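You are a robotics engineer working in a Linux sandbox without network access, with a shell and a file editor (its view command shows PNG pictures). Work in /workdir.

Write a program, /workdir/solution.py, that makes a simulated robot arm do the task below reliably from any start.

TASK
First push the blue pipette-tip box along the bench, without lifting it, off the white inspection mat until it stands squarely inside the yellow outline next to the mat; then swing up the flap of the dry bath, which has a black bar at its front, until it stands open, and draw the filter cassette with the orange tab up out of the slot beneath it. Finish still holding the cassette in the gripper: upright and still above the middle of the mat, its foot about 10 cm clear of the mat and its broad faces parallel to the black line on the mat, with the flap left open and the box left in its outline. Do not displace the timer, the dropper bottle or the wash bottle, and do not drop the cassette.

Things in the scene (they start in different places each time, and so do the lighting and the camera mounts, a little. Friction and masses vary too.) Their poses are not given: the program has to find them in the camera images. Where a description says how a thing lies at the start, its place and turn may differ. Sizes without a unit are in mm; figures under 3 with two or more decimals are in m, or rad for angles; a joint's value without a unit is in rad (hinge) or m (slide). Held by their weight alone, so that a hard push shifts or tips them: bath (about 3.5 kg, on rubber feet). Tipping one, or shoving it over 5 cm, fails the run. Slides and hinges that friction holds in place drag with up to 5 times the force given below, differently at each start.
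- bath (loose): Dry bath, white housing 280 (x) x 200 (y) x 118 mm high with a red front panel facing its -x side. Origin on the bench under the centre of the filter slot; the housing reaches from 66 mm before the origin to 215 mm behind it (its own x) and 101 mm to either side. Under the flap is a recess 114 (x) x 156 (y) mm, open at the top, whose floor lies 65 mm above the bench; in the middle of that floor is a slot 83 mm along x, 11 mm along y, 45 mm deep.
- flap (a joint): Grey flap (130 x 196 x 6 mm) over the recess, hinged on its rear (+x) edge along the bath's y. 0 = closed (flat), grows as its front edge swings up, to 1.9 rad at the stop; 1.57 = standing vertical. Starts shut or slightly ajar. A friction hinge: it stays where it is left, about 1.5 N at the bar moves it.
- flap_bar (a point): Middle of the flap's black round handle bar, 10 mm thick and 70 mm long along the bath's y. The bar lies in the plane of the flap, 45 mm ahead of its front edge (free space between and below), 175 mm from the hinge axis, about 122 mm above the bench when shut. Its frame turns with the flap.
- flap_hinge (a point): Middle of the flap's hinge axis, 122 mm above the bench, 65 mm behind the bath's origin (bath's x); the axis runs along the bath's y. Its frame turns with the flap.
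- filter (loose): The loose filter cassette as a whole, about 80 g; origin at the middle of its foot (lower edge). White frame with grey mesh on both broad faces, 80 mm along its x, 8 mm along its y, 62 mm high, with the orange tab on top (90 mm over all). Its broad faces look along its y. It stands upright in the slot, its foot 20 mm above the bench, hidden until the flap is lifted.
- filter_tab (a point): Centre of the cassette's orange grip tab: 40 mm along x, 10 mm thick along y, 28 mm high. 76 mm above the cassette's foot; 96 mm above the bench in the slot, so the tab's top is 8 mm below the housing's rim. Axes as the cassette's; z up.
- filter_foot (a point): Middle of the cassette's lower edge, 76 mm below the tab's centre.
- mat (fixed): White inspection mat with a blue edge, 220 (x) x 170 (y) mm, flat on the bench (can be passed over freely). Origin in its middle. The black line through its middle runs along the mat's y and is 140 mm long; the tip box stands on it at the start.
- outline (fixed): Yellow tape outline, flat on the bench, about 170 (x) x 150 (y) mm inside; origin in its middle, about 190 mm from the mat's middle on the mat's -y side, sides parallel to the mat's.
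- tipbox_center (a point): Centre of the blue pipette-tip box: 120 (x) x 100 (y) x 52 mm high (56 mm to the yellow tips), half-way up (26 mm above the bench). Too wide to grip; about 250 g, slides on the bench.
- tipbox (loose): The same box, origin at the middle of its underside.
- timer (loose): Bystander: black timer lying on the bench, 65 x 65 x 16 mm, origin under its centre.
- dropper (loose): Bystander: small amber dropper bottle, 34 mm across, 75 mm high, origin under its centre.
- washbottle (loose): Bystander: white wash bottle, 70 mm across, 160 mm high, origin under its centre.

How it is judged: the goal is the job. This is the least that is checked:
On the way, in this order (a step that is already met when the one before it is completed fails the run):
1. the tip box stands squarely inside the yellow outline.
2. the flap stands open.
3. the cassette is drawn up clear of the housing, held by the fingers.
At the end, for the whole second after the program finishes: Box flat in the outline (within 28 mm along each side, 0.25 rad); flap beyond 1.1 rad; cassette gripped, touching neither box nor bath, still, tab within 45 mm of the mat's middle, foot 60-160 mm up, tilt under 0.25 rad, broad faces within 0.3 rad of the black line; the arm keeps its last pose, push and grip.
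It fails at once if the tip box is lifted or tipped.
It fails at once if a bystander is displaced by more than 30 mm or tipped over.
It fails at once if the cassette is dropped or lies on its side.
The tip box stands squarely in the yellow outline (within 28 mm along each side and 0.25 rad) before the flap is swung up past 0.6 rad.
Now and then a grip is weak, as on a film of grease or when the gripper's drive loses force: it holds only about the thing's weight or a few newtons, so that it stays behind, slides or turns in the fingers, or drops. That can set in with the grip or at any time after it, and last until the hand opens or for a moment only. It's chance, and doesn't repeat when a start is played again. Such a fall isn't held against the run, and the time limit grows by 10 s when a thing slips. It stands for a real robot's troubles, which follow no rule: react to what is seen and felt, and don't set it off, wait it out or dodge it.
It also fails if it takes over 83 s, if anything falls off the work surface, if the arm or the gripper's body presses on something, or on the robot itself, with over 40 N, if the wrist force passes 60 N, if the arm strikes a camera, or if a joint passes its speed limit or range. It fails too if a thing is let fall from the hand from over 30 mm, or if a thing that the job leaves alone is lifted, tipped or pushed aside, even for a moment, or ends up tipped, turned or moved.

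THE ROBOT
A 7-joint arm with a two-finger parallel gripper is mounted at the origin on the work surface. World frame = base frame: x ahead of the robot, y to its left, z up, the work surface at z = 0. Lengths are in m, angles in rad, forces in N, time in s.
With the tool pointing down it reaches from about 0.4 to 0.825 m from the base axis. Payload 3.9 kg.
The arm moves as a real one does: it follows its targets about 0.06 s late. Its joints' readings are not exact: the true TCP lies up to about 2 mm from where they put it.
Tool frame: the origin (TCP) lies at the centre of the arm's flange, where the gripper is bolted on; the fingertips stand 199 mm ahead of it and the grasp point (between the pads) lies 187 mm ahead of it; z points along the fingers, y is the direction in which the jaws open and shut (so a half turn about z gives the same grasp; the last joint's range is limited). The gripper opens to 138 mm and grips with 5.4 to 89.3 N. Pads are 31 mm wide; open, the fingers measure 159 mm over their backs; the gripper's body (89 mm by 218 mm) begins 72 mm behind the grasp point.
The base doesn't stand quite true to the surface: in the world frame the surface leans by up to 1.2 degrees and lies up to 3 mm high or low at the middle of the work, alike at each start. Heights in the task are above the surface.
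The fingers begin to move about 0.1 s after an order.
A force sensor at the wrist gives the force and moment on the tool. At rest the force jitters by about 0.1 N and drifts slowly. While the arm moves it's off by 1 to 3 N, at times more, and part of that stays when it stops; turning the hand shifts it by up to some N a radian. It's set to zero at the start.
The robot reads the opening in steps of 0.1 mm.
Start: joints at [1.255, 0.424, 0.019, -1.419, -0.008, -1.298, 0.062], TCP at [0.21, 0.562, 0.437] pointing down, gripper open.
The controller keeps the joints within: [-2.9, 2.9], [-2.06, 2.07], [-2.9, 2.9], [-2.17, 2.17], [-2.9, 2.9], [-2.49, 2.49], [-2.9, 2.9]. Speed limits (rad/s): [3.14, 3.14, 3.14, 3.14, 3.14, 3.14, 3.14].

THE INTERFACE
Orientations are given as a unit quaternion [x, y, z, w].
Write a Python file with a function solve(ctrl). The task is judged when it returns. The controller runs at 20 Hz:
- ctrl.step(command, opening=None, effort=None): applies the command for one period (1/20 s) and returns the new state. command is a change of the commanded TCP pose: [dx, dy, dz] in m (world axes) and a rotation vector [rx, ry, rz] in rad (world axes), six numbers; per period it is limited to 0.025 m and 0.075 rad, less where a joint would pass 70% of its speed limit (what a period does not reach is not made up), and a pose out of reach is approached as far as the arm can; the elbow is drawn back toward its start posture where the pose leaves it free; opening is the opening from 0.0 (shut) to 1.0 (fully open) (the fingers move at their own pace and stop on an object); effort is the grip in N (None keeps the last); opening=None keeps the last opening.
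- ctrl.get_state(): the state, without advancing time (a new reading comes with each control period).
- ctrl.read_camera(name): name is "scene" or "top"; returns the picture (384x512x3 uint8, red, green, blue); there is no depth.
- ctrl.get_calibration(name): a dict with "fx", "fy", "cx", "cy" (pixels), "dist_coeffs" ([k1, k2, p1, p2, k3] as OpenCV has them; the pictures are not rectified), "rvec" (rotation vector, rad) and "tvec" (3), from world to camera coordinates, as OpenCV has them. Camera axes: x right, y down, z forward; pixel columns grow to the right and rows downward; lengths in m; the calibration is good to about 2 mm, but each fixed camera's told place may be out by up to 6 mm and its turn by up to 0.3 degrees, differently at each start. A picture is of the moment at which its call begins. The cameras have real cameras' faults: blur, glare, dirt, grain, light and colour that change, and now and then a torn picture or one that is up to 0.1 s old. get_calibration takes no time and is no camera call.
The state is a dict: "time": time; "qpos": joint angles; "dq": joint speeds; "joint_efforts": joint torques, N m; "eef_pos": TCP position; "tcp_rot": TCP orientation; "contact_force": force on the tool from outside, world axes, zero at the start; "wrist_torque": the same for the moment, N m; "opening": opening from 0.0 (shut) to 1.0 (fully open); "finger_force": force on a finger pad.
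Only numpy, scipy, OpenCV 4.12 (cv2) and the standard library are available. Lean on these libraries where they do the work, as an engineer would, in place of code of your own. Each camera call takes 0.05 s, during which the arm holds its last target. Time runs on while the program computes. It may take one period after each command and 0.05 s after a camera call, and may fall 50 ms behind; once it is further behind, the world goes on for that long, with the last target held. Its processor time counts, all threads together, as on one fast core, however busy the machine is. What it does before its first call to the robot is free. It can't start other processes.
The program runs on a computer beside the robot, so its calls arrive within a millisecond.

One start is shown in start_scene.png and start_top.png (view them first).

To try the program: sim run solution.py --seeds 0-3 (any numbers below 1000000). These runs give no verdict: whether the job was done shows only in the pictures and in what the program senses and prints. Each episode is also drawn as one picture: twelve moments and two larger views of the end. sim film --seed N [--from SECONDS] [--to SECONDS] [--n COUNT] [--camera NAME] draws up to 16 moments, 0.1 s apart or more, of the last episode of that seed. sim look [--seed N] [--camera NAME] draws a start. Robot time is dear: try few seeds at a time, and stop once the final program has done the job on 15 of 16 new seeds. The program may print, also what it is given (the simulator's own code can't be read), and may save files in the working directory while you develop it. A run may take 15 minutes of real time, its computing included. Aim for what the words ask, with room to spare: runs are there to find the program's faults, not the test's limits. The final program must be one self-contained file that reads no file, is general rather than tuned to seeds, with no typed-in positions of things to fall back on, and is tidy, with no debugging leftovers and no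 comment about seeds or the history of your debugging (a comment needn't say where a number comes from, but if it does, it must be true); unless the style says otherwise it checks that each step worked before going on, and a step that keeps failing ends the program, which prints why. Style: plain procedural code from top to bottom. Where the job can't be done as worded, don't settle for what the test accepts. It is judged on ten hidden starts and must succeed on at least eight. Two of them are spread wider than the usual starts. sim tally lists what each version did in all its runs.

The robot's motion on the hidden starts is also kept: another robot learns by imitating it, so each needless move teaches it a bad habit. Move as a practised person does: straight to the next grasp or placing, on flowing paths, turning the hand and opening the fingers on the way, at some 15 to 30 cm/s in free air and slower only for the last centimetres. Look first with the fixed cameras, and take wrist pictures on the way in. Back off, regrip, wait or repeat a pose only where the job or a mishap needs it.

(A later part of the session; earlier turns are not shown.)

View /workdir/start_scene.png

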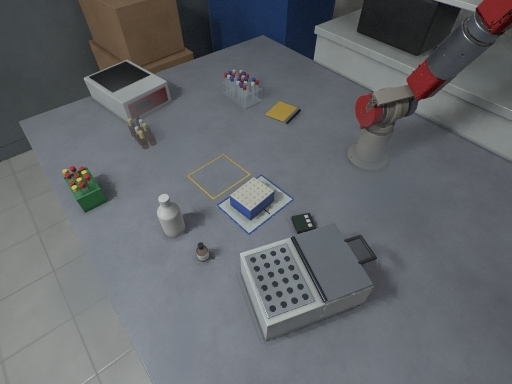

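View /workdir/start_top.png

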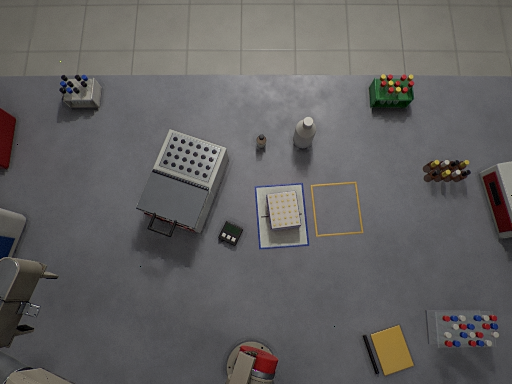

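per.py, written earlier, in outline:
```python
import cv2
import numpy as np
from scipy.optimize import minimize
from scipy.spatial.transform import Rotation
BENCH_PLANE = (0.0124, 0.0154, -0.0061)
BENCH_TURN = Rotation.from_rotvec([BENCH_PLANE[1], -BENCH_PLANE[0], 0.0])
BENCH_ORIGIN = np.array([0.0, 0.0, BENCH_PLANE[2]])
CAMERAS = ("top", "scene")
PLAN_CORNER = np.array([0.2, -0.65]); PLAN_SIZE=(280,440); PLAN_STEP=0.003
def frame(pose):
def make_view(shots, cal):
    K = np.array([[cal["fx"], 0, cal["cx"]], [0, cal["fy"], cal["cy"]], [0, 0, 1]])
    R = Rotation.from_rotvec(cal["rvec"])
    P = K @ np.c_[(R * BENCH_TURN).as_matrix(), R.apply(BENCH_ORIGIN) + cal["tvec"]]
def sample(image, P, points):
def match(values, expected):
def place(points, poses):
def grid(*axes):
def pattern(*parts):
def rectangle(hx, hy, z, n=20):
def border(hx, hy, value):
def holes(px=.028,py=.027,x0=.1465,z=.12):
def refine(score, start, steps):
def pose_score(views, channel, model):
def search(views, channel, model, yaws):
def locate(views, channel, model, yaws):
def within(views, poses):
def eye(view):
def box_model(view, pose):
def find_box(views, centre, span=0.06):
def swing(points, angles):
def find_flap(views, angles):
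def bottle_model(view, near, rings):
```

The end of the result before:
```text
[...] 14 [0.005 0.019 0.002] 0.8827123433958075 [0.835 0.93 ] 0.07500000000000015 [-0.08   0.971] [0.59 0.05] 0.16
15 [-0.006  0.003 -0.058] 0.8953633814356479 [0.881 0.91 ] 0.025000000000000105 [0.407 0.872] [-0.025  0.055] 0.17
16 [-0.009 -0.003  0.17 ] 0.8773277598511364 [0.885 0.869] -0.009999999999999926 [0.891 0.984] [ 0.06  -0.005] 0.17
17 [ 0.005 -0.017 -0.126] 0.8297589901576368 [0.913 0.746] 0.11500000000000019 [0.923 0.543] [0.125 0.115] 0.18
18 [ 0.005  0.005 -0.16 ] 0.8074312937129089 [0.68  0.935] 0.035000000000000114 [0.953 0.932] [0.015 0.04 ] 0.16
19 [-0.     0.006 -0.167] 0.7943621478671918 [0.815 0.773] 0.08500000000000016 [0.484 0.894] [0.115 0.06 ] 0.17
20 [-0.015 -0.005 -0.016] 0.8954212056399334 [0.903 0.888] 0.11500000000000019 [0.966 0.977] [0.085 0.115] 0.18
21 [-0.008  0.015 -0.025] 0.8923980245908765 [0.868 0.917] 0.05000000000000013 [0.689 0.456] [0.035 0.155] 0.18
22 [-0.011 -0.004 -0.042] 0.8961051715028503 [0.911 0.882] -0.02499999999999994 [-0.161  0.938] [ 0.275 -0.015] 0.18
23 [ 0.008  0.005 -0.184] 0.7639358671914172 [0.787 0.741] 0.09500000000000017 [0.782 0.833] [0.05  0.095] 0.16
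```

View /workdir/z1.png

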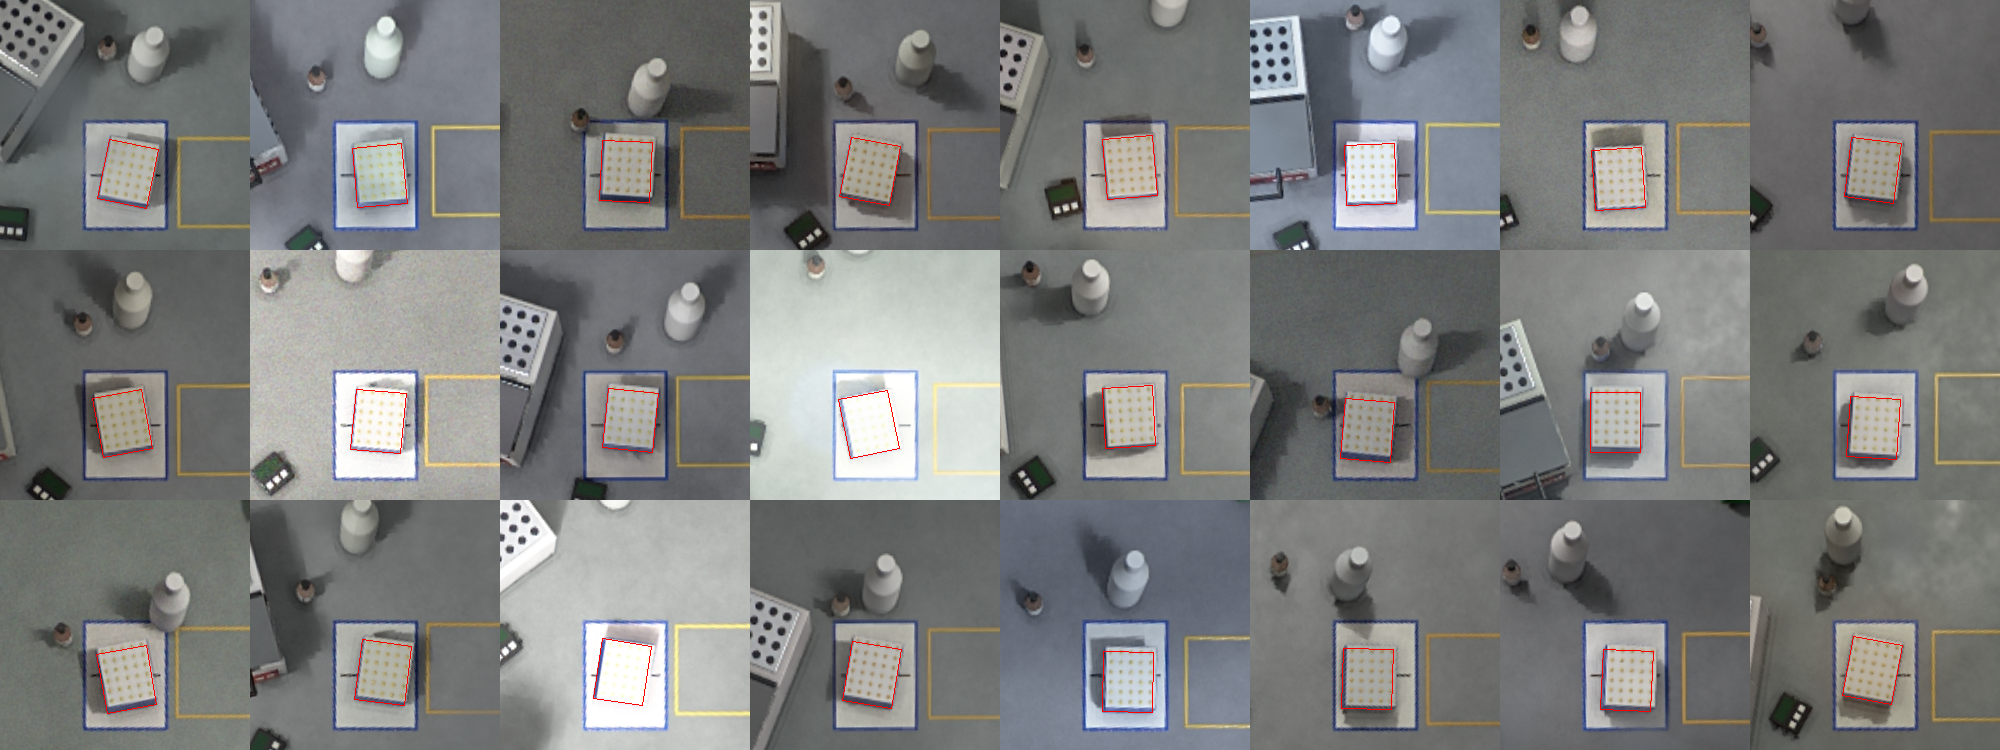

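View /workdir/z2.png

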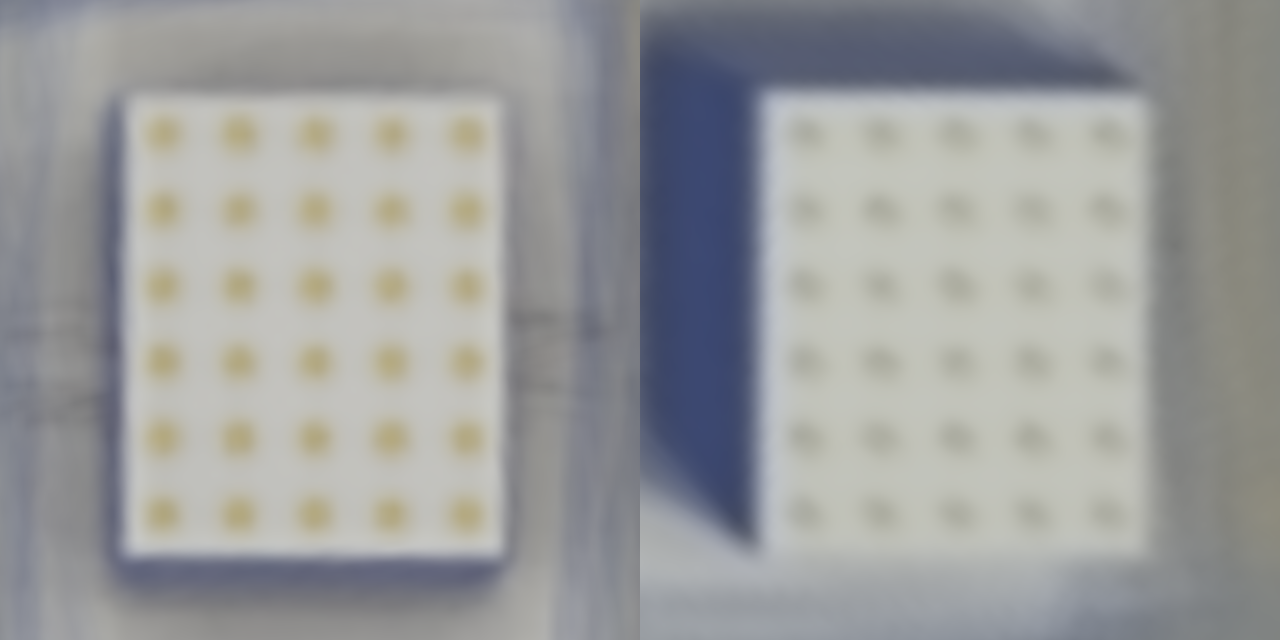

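```bash
cd /workdir; cat > t3.py <<'E'
from per import *
import time,pickle
np.set_printoptions(precision=3,suppress=True,linewidth=200)
res=pickle.load(open('data/res.pkl','rb'))
def match2(values, expected, floor):
    v = values - values.mean(axis=-1, keepdims=True)
    e = expected - expected.mean()
    return v @ e / (np.sqrt((v*v).sum(-1)+floor**2*len(e)) * np.linalg.norm(e))
WASH={'light':[(.16,0,1),(.16,.010,1),(.16,.024,0),(.175,.0,0),(.175,.015,0),(.14,.012,1),(.12,.01,1),(.11,.025,1),(.125,.042,0),(.10,.044,0),(.08,.025,.7),(.07,.044,0),(.04,.044,0)]}
DROP={'light':[(.075,0,-1),(.07,.004,-1),(.075,.017,0),(.05,.024,0),(.025,.024,0),(.02,.008,.5)],'blue':[(.045,.0,-1),(.045,.01,-1),(.04,.006,-1),(.075,0,0),(.075,.017,0),(.05,.025,0),(.025,.025,0),(.01,.005,0)]}
def bscore(V,model,xy):
    out=[]
    for v in V:
        ray=xy-eye(v)[:2]; side=np.c_[-ray[:,1],ray[:,0]]/np.linalg.norm(ray,axis=1)[:,None]
        for ch,rings in model.items():
            z,r,e=np.vstack([rings,np.multiply(rings,[1,-1,1])]).T
            pts=np.dstack([xy[:,None]+r[:,None]*side[:,None],np.broadcast_to(z,(len(xy),len(z)))])
            out.append(match2(sample(v[ch],v['P'],pts),e,{'light':.08,'blue':.04}[ch]))
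    return np.array(out)
tiles=[];F=[]
for s,(V,b,m,bx) in enumerate(res):
    M=within(V,m);t=time.process_time();f=[]
    G=grid(np.arange(.5,-.1,-.0024),np.arange(.3,-.3,-.0024),[0])[:251*251];G=G.reshape(int(np.sqrt(len(G))),-1,3)[:250,:250]
    im=sample(M[0]['rgb'],M[0]['P'],G).clip(0,255).astype(np.uint8)
    txt=''
    for mod,r in((WASH,.035),(DROP,.017)):
        xy=grid(np.arange(-.2,.52,.005),np.arange(-.35,.35,.005))
        sc=bscore(M,mod,xy);S=sc.mean(0);i=S.argmax();far=np.linalg.norm(xy-xy[i],axis=1)>.04
        p,q=refine(lambda p:bscore(M,mod,p[None]).mean(0),xy[i],[.003,.003]);f.append(p)
        txt+=f'{p} {q:.2f} {sc[:,i]} 2nd {S[far].max():.2f} | '
        cv2.circle(im,(int((.3-p[1])/.0024),int((.5-p[0])/.0024)),int(r/.0024),(255,0,0))
    print(s,txt,round(time.process_time()-t,2));tiles.append(im);F.append(f)
cv2.imwrite('z1.png',np.vstack([np.hstack(tiles[i*8:i*8+8]) for i in range(3)])[...,::-1])
o=[]
for k in(0,1):
  for c in(0,1):
    a=[]
    for (V,b,m,bx),f in zip(res,F):
        v=within(V,m)[c];ray=f[k]-eye(v)[:2];side=np.array([-ray[1],ray[0]])/np.linalg.norm(ray)
        G=grid(np.arange(.25,-.15,-.0005)[:800],np.arange(-.08,.08,.0005)[:320]);P=np.c_[f[k]+G[:,1:]*side,G[:,0]].reshape(800,320,3)
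        a.append(sample(v['rgb'],v['P'],P))
    o.append(np.mean(a,0))
cv2.imwrite('z2.png',np.hstack(o)[...,::-1].astype(np.uint8))
E
python3 t3.py
```

View /workdir/z1.png

View /workdir/z2.png

```text
0 [ 0.225 -0.044] 0.58 [0.704 0.441] 2nd 0.47 | [0.237 0.038] 0.68 [0.883 0.576 0.656 0.483] 2nd 0.58 |  0.47
1 [ 0.235 -0.015] 0.68 [0.819 0.524] 2nd 0.57 | [0.18  0.115] 0.74 [0.831 0.684 0.79  0.647] 2nd 0.54 |  0.51
2 [ 0.148 -0.04 ] 0.66 [0.591 0.712] 2nd 0.49 | [0.1   0.096] 0.73 [0.765 0.497 0.866 0.766] 2nd 0.56 |  0.52
3 [ 0.217 -0.077] 0.61 [0.487 0.705] 2nd 0.50 | [0.165 0.068] 0.76 [0.855 0.639 0.856 0.648] 2nd 0.57 |  0.52
4 [0.269 0.327] 0.61 [0.59  0.579] 2nd 0.56 | [0.229 0.083] 0.71 [0.902 0.512 0.763 0.634] 2nd 0.54 |  0.52
5 [ 0.248 -0.022] 0.67 [0.732 0.57 ] 2nd 0.56 | [0.302 0.044] 0.67 [0.673 0.684 0.722 0.541] 2nd 0.56 |  0.51
6 [0.255 0.094] 0.53 [0.634 0.427] 2nd 0.39 | [0.264 0.193] 0.80 [0.789 0.641 0.887 0.791] 2nd 0.45 |  0.53
7 [0.343 0.048] 0.68 [0.688 0.562] 2nd 0.54 | [0.264 0.233] 0.55 [0.212 0.664 0.796 0.407] 2nd 0.45 |  0.53
8 [0.177 0.295] 0.49 [0.561 0.352] 2nd 0.45 | [0.194 0.09 ] 0.71 [0.8   0.528 0.751 0.746] 2nd 0.55 |  0.5
9 [0.327 0.041] 0.59 [0.586 0.546] 2nd 0.52 | [0.279 0.215] 0.75 [0.758 0.58  0.844 0.737] 2nd 0.54 |  0.51
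10 [ 0.198 -0.118] 0.58 [0.545 0.574] 2nd 0.52 | [0.158 0.025] 0.73 [0.771 0.433 0.797 0.792] 2nd 0.58 |  0.49
11 [0.383 0.03 ] 0.48 [0.64  0.295] 2nd 0.42 | [0.306 0.127] 0.67 [0.676 0.563 0.68  0.709] 2nd 0.50 |  0.49
12 [0.19  0.283] 0.49 [0.457 0.498] 2nd 0.46 | [0.289 0.194] 0.66 [0.661 0.591 0.6   0.708] 2nd 0.55 |  0.51
13 [ 0.131 -0.08 ] 0.65 [0.609 0.66 ] 2nd 0.49 | [0.028 0.11 ] 0.71 [0.825 0.441 0.784 0.703] 2nd 0.55 |  0.51
14 [-0.006  0.33 ] 0.50 [0.338 0.658] 2nd 0.50 | [0.144 0.054] 0.56 [0.646 0.245 0.748 0.534] 2nd 0.52 |  0.51
15 [ 0.243 -0.057] 0.59 [0.827 0.276] 2nd 0.45 | [0.153 0.127] 0.61 [0.807 0.24  0.846 0.398] 2nd 0.55 |  0.54
16 [ 0.129 -0.085] 0.45 [0.704 0.178] 2nd 0.42 | [0.07  0.131] 0.52 [0.734 0.603 0.29  0.417] 2nd 0.43 |  0.49
17 [0.284 0.034] 0.62 [0.779 0.443] 2nd 0.44 | [0.159 0.14 ] 0.71 [0.894 0.51  0.774 0.659] 2nd 0.69 |  0.53
18 [0.369 0.015] 0.64 [0.703 0.553] 2nd 0.54 | [0.392 0.131] 0.74 [0.884 0.786 0.677 0.594] 2nd 0.57 |  0.51
19 [0.13  0.303] 0.52 [0.569 0.418] 2nd 0.49 | [-0.07   0.031] 0.51 [0.76  0.375 0.62  0.253] 2nd 0.49 |  0.5
20 [ 0.175 -0.003] 0.53 [0.664 0.396] 2nd 0.41 | [0.135 0.191] 0.71 [0.787 0.503 0.795 0.736] 2nd 0.55 |  0.51
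21 [0.193 0.053] 0.50 [0.598 0.347] 2nd 0.45 | [0.208 0.197] 0.58 [0.479 0.584 0.691 0.407] 2nd 0.49 |  0.51
22 [0.227 0.115] 0.71 [0.543 0.729] 2nd 0.49 | [0.188 0.227] 0.79 [0.797 0.708 0.888 0.654] 2nd 0.56 |  0.48
23 [0.101 0.246] 0.56 [0.478 0.618] 2nd 0.53 | [ 0.089 -0.027] 0.62 [0.771 0.394 0.62  0.656] 2nd 0.58 |  0.52
```

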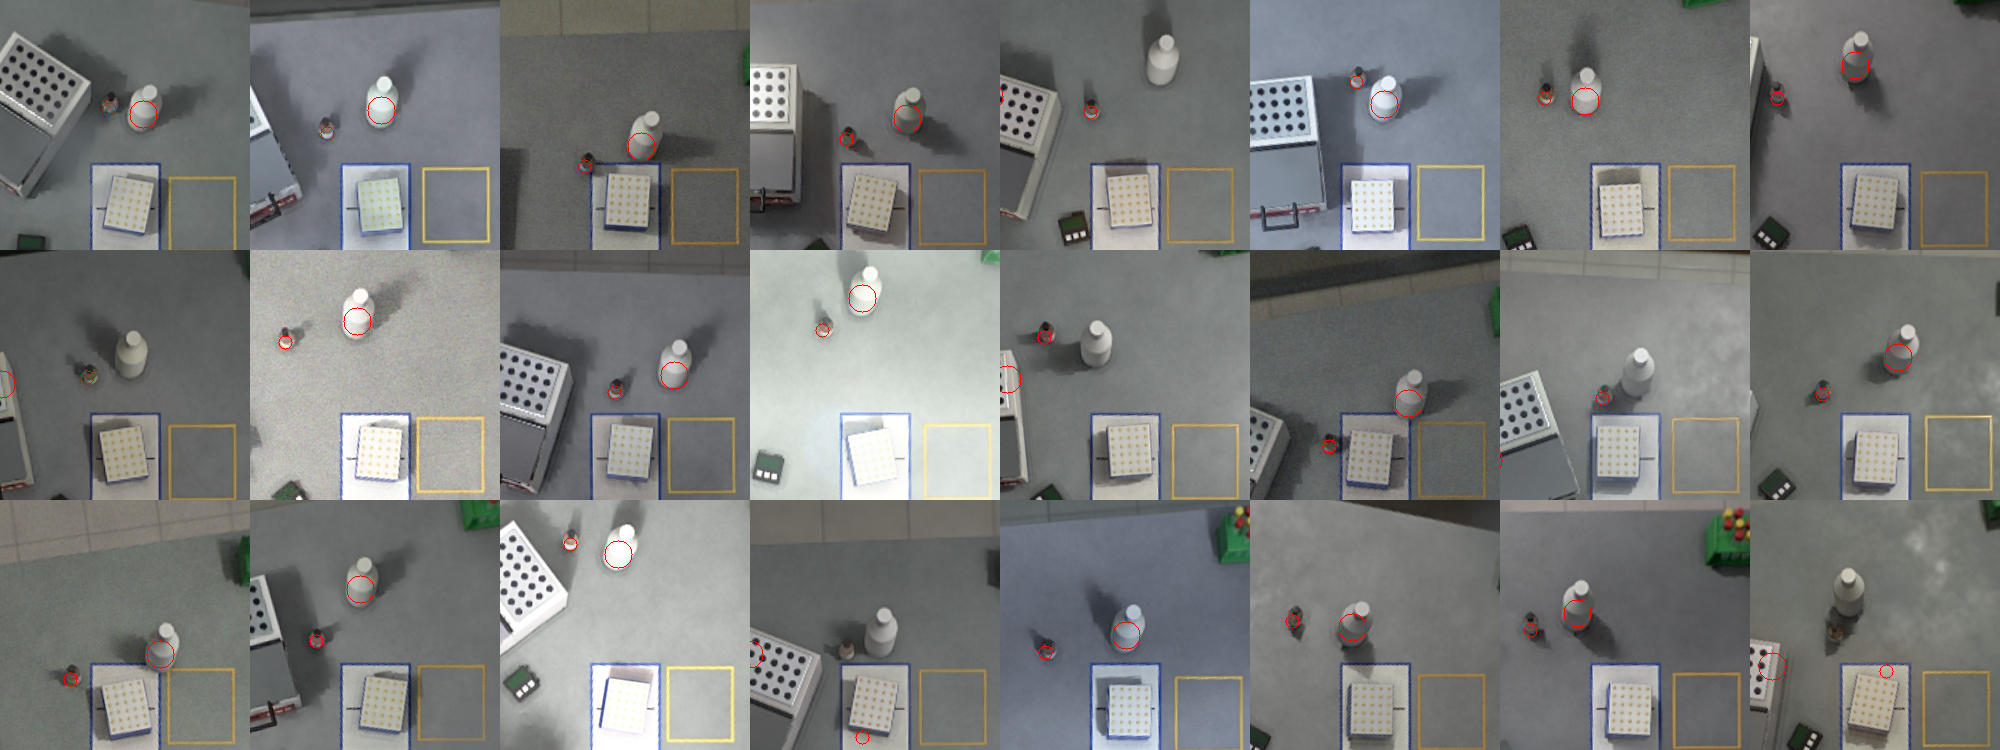

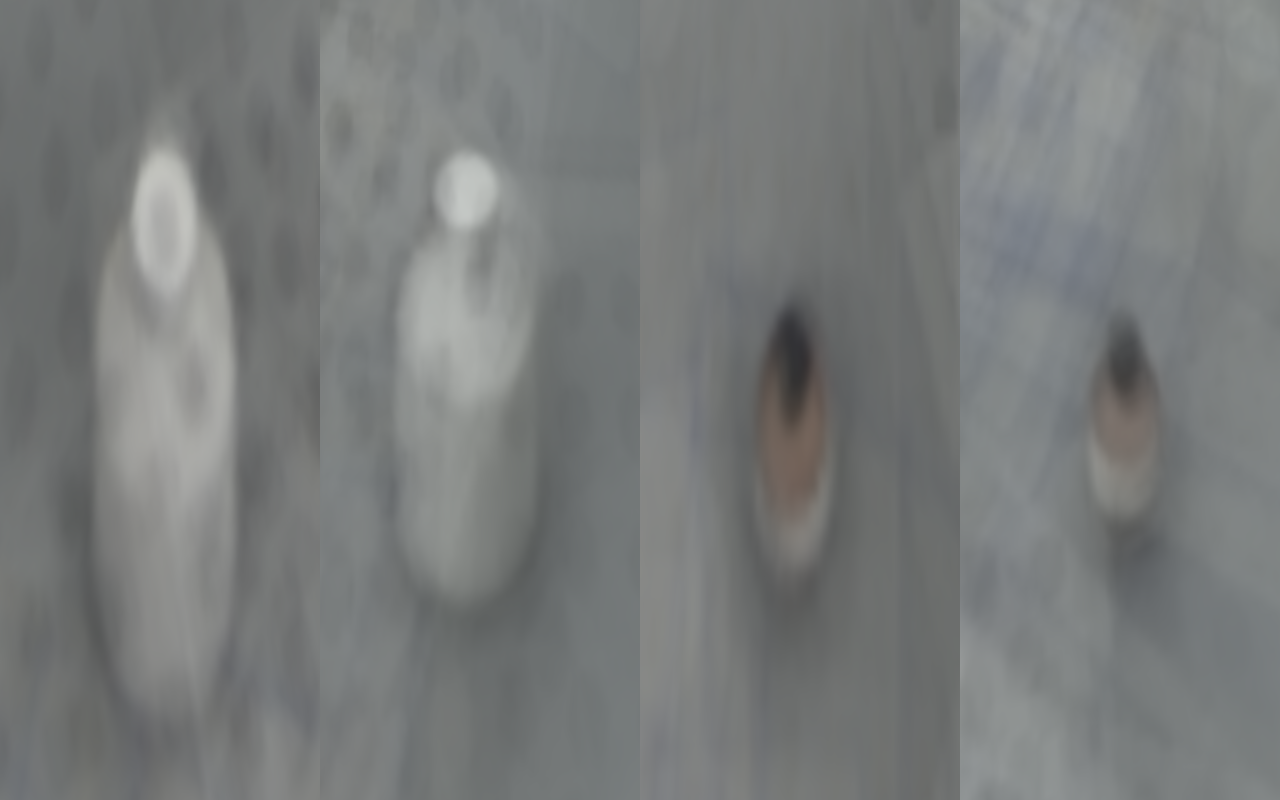

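```bash
cd /workdir; cat > t3.py <<'E'
from per import *
import time,pickle
cv2.setNumThreads(1)
np.set_printoptions(precision=3,suppress=True,linewidth=200)
res=pickle.load(open('data/res.pkl','rb'))
def match2(values, expected, floor):
    v = values - values.mean(axis=-1, keepdims=True)
    e = expected - expected.mean()
    return v @ e / (np.sqrt((v*v).sum(-1)+floor**2*len(e)) * np.linalg.norm(e))
WASH=[('light',pattern((circle(.004,.16,3),1),(circle(.011,.16,9),1),(circle(.022,.16,12),0))),
      ('light',pattern((circle(.025,.11,10),1),(circle(.043,.11,10),0)))]
DROP=[('light',pattern((circle(.004,.071,6),0),(circle(.015,.071,10),1))),('red',pattern((circle(.012,.050,10),1),(circle(.026,.050,10),0)))]
def bscore(V,model,xy):
    poses=np.c_[xy,np.zeros(len(xy))]
    return np.array([match2(sample(v[ch],v['P'],place(p,poses)),e,.03) for v in V for ch,(p,e) in model])
tiles=[];F=[]
for s,(V,b,m,bx) in enumerate(res):
    for v in V:
        r=v['rgb'];v['red']=(r[...,0]-r[...,1:].mean(2))/(r.mean(2)+20)
    M=within(V,m);t=time.process_time();f=[]
    G=grid(np.arange(.5,-.1,-.0024),np.arange(.3,-.3,-.0024),[0])[:251*251];G=G.reshape(int(np.sqrt(len(G))),-1,3)[:250,:250]
    im=sample(M[0]['rgb'],M[0]['P'],G).clip(0,255).astype(np.uint8)
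    txt=''
    for mod,r in((WASH,.035),(DROP,.017)):
        xy=grid(np.arange(-.2,.48,.005),np.arange(-.3,.3,.005))
        q=place(np.c_[xy,0*xy[:,0]],m[0])[0];q=(np.c_[q,np.ones(len(q))]@np.linalg.inv(frame(b[0])).T)
        xy=xy[(abs(q[:,0]-.075)>.145)|(abs(q[:,1])>.105)]
        sc=bscore(M,mod,xy);S=sc.mean(0);i=S.argmax();far=np.linalg.norm(xy-xy[i],axis=1)>.04
        p,q=refine(lambda p:bscore(M,mod,p[None]).mean(0),xy[i],[.003,.003]);f.append(p)
        txt+=f'{p} {q:.2f} {sc[:,i]} 2nd {S[far].max():.2f} | '
        cv2.circle(im,(int((.3-p[1])/.0024),int((.5-p[0])/.0024)),int(r/.0024),(255,0,0))
    print(s,txt,round(time.process_time()-t,2));tiles.append(im);F.append(f)
cv2.imwrite('z1.png',np.vstack([np.hstack(tiles[i*8:i*8+8]) for i in range(3)])[...,::-1])
o=[]
for k in(0,1):
  for c in(0,1):
    a=[]
    for (V,b,m,bx),f in zip(res,F):
        v=within(V,m)[c];ray=f[k]-eye(v)[:2];side=np.array([-ray[1],ray[0]])/np.linalg.norm(ray)
        G=grid(np.arange(.25,-.15,-.0005)[:800],np.arange(-.08,.08,.0005)[:320]);P=np.c_[f[k]+G[:,1:]*side,G[:,0]].reshape(800,320,3)
        a.append(sample(v['rgb'],v['P'],P))
    o.append(np.mean(a,0))
cv2.imwrite('z2.png',np.hstack(o)[...,::-1].astype(np.uint8))
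E
python3 t3.py
```

View /workdir/z1.png

View /workdir/z2.png

```text
0 [ 0.219 -0.035] 0.70 [0.791 0.725 0.877 0.401] 2nd 0.40 | [0.246 0.041] 0.81 [0.927 0.716 0.836 0.692] 2nd 0.37 |  0.14
1 [ 0.227 -0.014] 0.70 [0.793 0.725 0.901 0.331] 2nd 0.50 | [0.182 0.117] 0.81 [0.866 0.647 0.831 0.711] 2nd 0.34 |  0.13
2 [ 0.151 -0.034] 0.76 [0.816 0.743 0.862 0.59 ] 2nd 0.41 | [0.1   0.094] 0.80 [0.854 0.711 0.856 0.758] 2nd 0.38 |  0.13
3 [ 0.212 -0.067] 0.69 [0.78  0.49  0.846 0.588] 2nd 0.45 | [0.165 0.066] 0.89 [0.919 0.84  0.913 0.869] 2nd 0.43 |  0.12
4 [ 0.332 -0.086] 0.62 [0.81  0.66  0.904 0.016] 2nd 0.48 | [0.233 0.082] 0.80 [0.846 0.553 0.908 0.669] 2nd 0.35 |  0.12
5 [ 0.244 -0.016] 0.71 [0.699 0.686 0.955 0.423] 2nd 0.40 | [0.303 0.046] 0.69 [0.821 0.525 0.703 0.558] 2nd 0.37 |  0.12
6 [0.258 0.096] 0.64 [0.783 0.691 0.9   0.147] 2nd 0.40 | [0.265 0.191] 0.82 [0.953 0.757 0.79  0.756] 2nd 0.43 |  0.12
7 [0.337 0.054] 0.67 [0.827 0.46  0.907 0.391] 2nd 0.43 | [0.269 0.23 ] 0.65 [0.665 0.759 0.743 0.426] 2nd 0.32 |  0.12
8 [ 0.224 -0.013] 0.60 [0.819 0.569 0.814 0.018] 2nd 0.37 | [0.193 0.088] 0.82 [0.746 0.75  0.792 0.776] 2nd 0.37 |  0.12
9 [0.317 0.049] 0.69 [0.822 0.642 0.905 0.339] 2nd 0.45 | [0.277 0.211] 0.80 [0.935 0.626 0.779 0.703] 2nd 0.41 |  0.13
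10 [ 0.202 -0.115] 0.69 [0.828 0.701 0.96  0.249] 2nd 0.39 | [0.158 0.022] 0.79 [0.86  0.657 0.864 0.69 ] 2nd 0.38 |  0.12
11 [0.376 0.035] 0.60 [0.767 0.636 0.899 0.103] 2nd 0.40 | [0.308 0.126] 0.75 [0.751 0.523 0.908 0.773] 2nd 0.38 |  0.13
12 [0.251 0.069] 0.58 [0.787 0.588 0.85  0.038] 2nd 0.42 | [0.289 0.191] 0.70 [0.918 0.705 0.445 0.661] 2nd 0.38 |  0.12
13 [ 0.126 -0.074] 0.74 [0.82  0.657 0.943 0.53 ] 2nd 0.42 | [0.03  0.109] 0.77 [0.918 0.596 0.78  0.752] 2nd 0.40 |  0.12
14 [ 0.185 -0.028] 0.64 [0.873 0.483 0.897 0.253] 2nd 0.37 | [0.144 0.052] 0.76 [0.841 0.605 0.814 0.712] 2nd 0.38 |  0.11
15 [ 0.235 -0.054] 0.68 [0.887 0.649 0.932 0.206] 2nd 0.48 | [0.157 0.128] 0.79 [0.879 0.667 0.94  0.514] 2nd 0.39 |  0.13
16 [ 0.118 -0.085] 0.51 [ 0.834  0.617  0.797 -0.277] 2nd 0.49 | [0.07  0.128] 0.58 [0.654 0.523 0.556 0.502] 2nd 0.39 |  0.13
17 [0.275 0.04 ] 0.68 [0.846 0.669 0.935 0.276] 2nd 0.46 | [0.161 0.141] 0.81 [0.893 0.829 0.843 0.623] 2nd 0.36 |  0.12
18 [0.366 0.024] 0.67 [0.662 0.7   0.922 0.365] 2nd 0.36 | [0.396 0.136] 0.82 [0.913 0.748 0.916 0.665] 2nd 0.40 |  0.12
19 [ 0.158 -0.012] 0.61 [ 0.837  0.623  0.867 -0.011] 2nd 0.43 | [0.132 0.075] 0.59 [0.576 0.401 0.397 0.788] 2nd 0.30 |  0.12
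20 [0.168 0.005] 0.67 [0.877 0.664 0.958 0.156] 2nd 0.39 | [0.135 0.187] 0.76 [0.773 0.643 0.804 0.718] 2nd 0.57 |  0.13
21 [0.188 0.06 ] 0.52 [0.758 0.292 0.732 0.229] 2nd 0.36 | [0.211 0.196] 0.66 [0.727 0.765 0.797 0.332] 2nd 0.32 |  0.13
22 [0.221 0.12 ] 0.73 [0.862 0.575 0.903 0.565] 2nd 0.47 | [0.192 0.23 ] 0.83 [0.837 0.776 0.854 0.784] 2nd 0.55 |  0.13
23 [0.254 0.06 ] 0.68 [0.878 0.554 0.952 0.323] 2nd 0.46 | [0.175 0.1  ] 0.74 [0.605 0.695 0.87  0.77 ] 2nd 0.43 |  0.12
```

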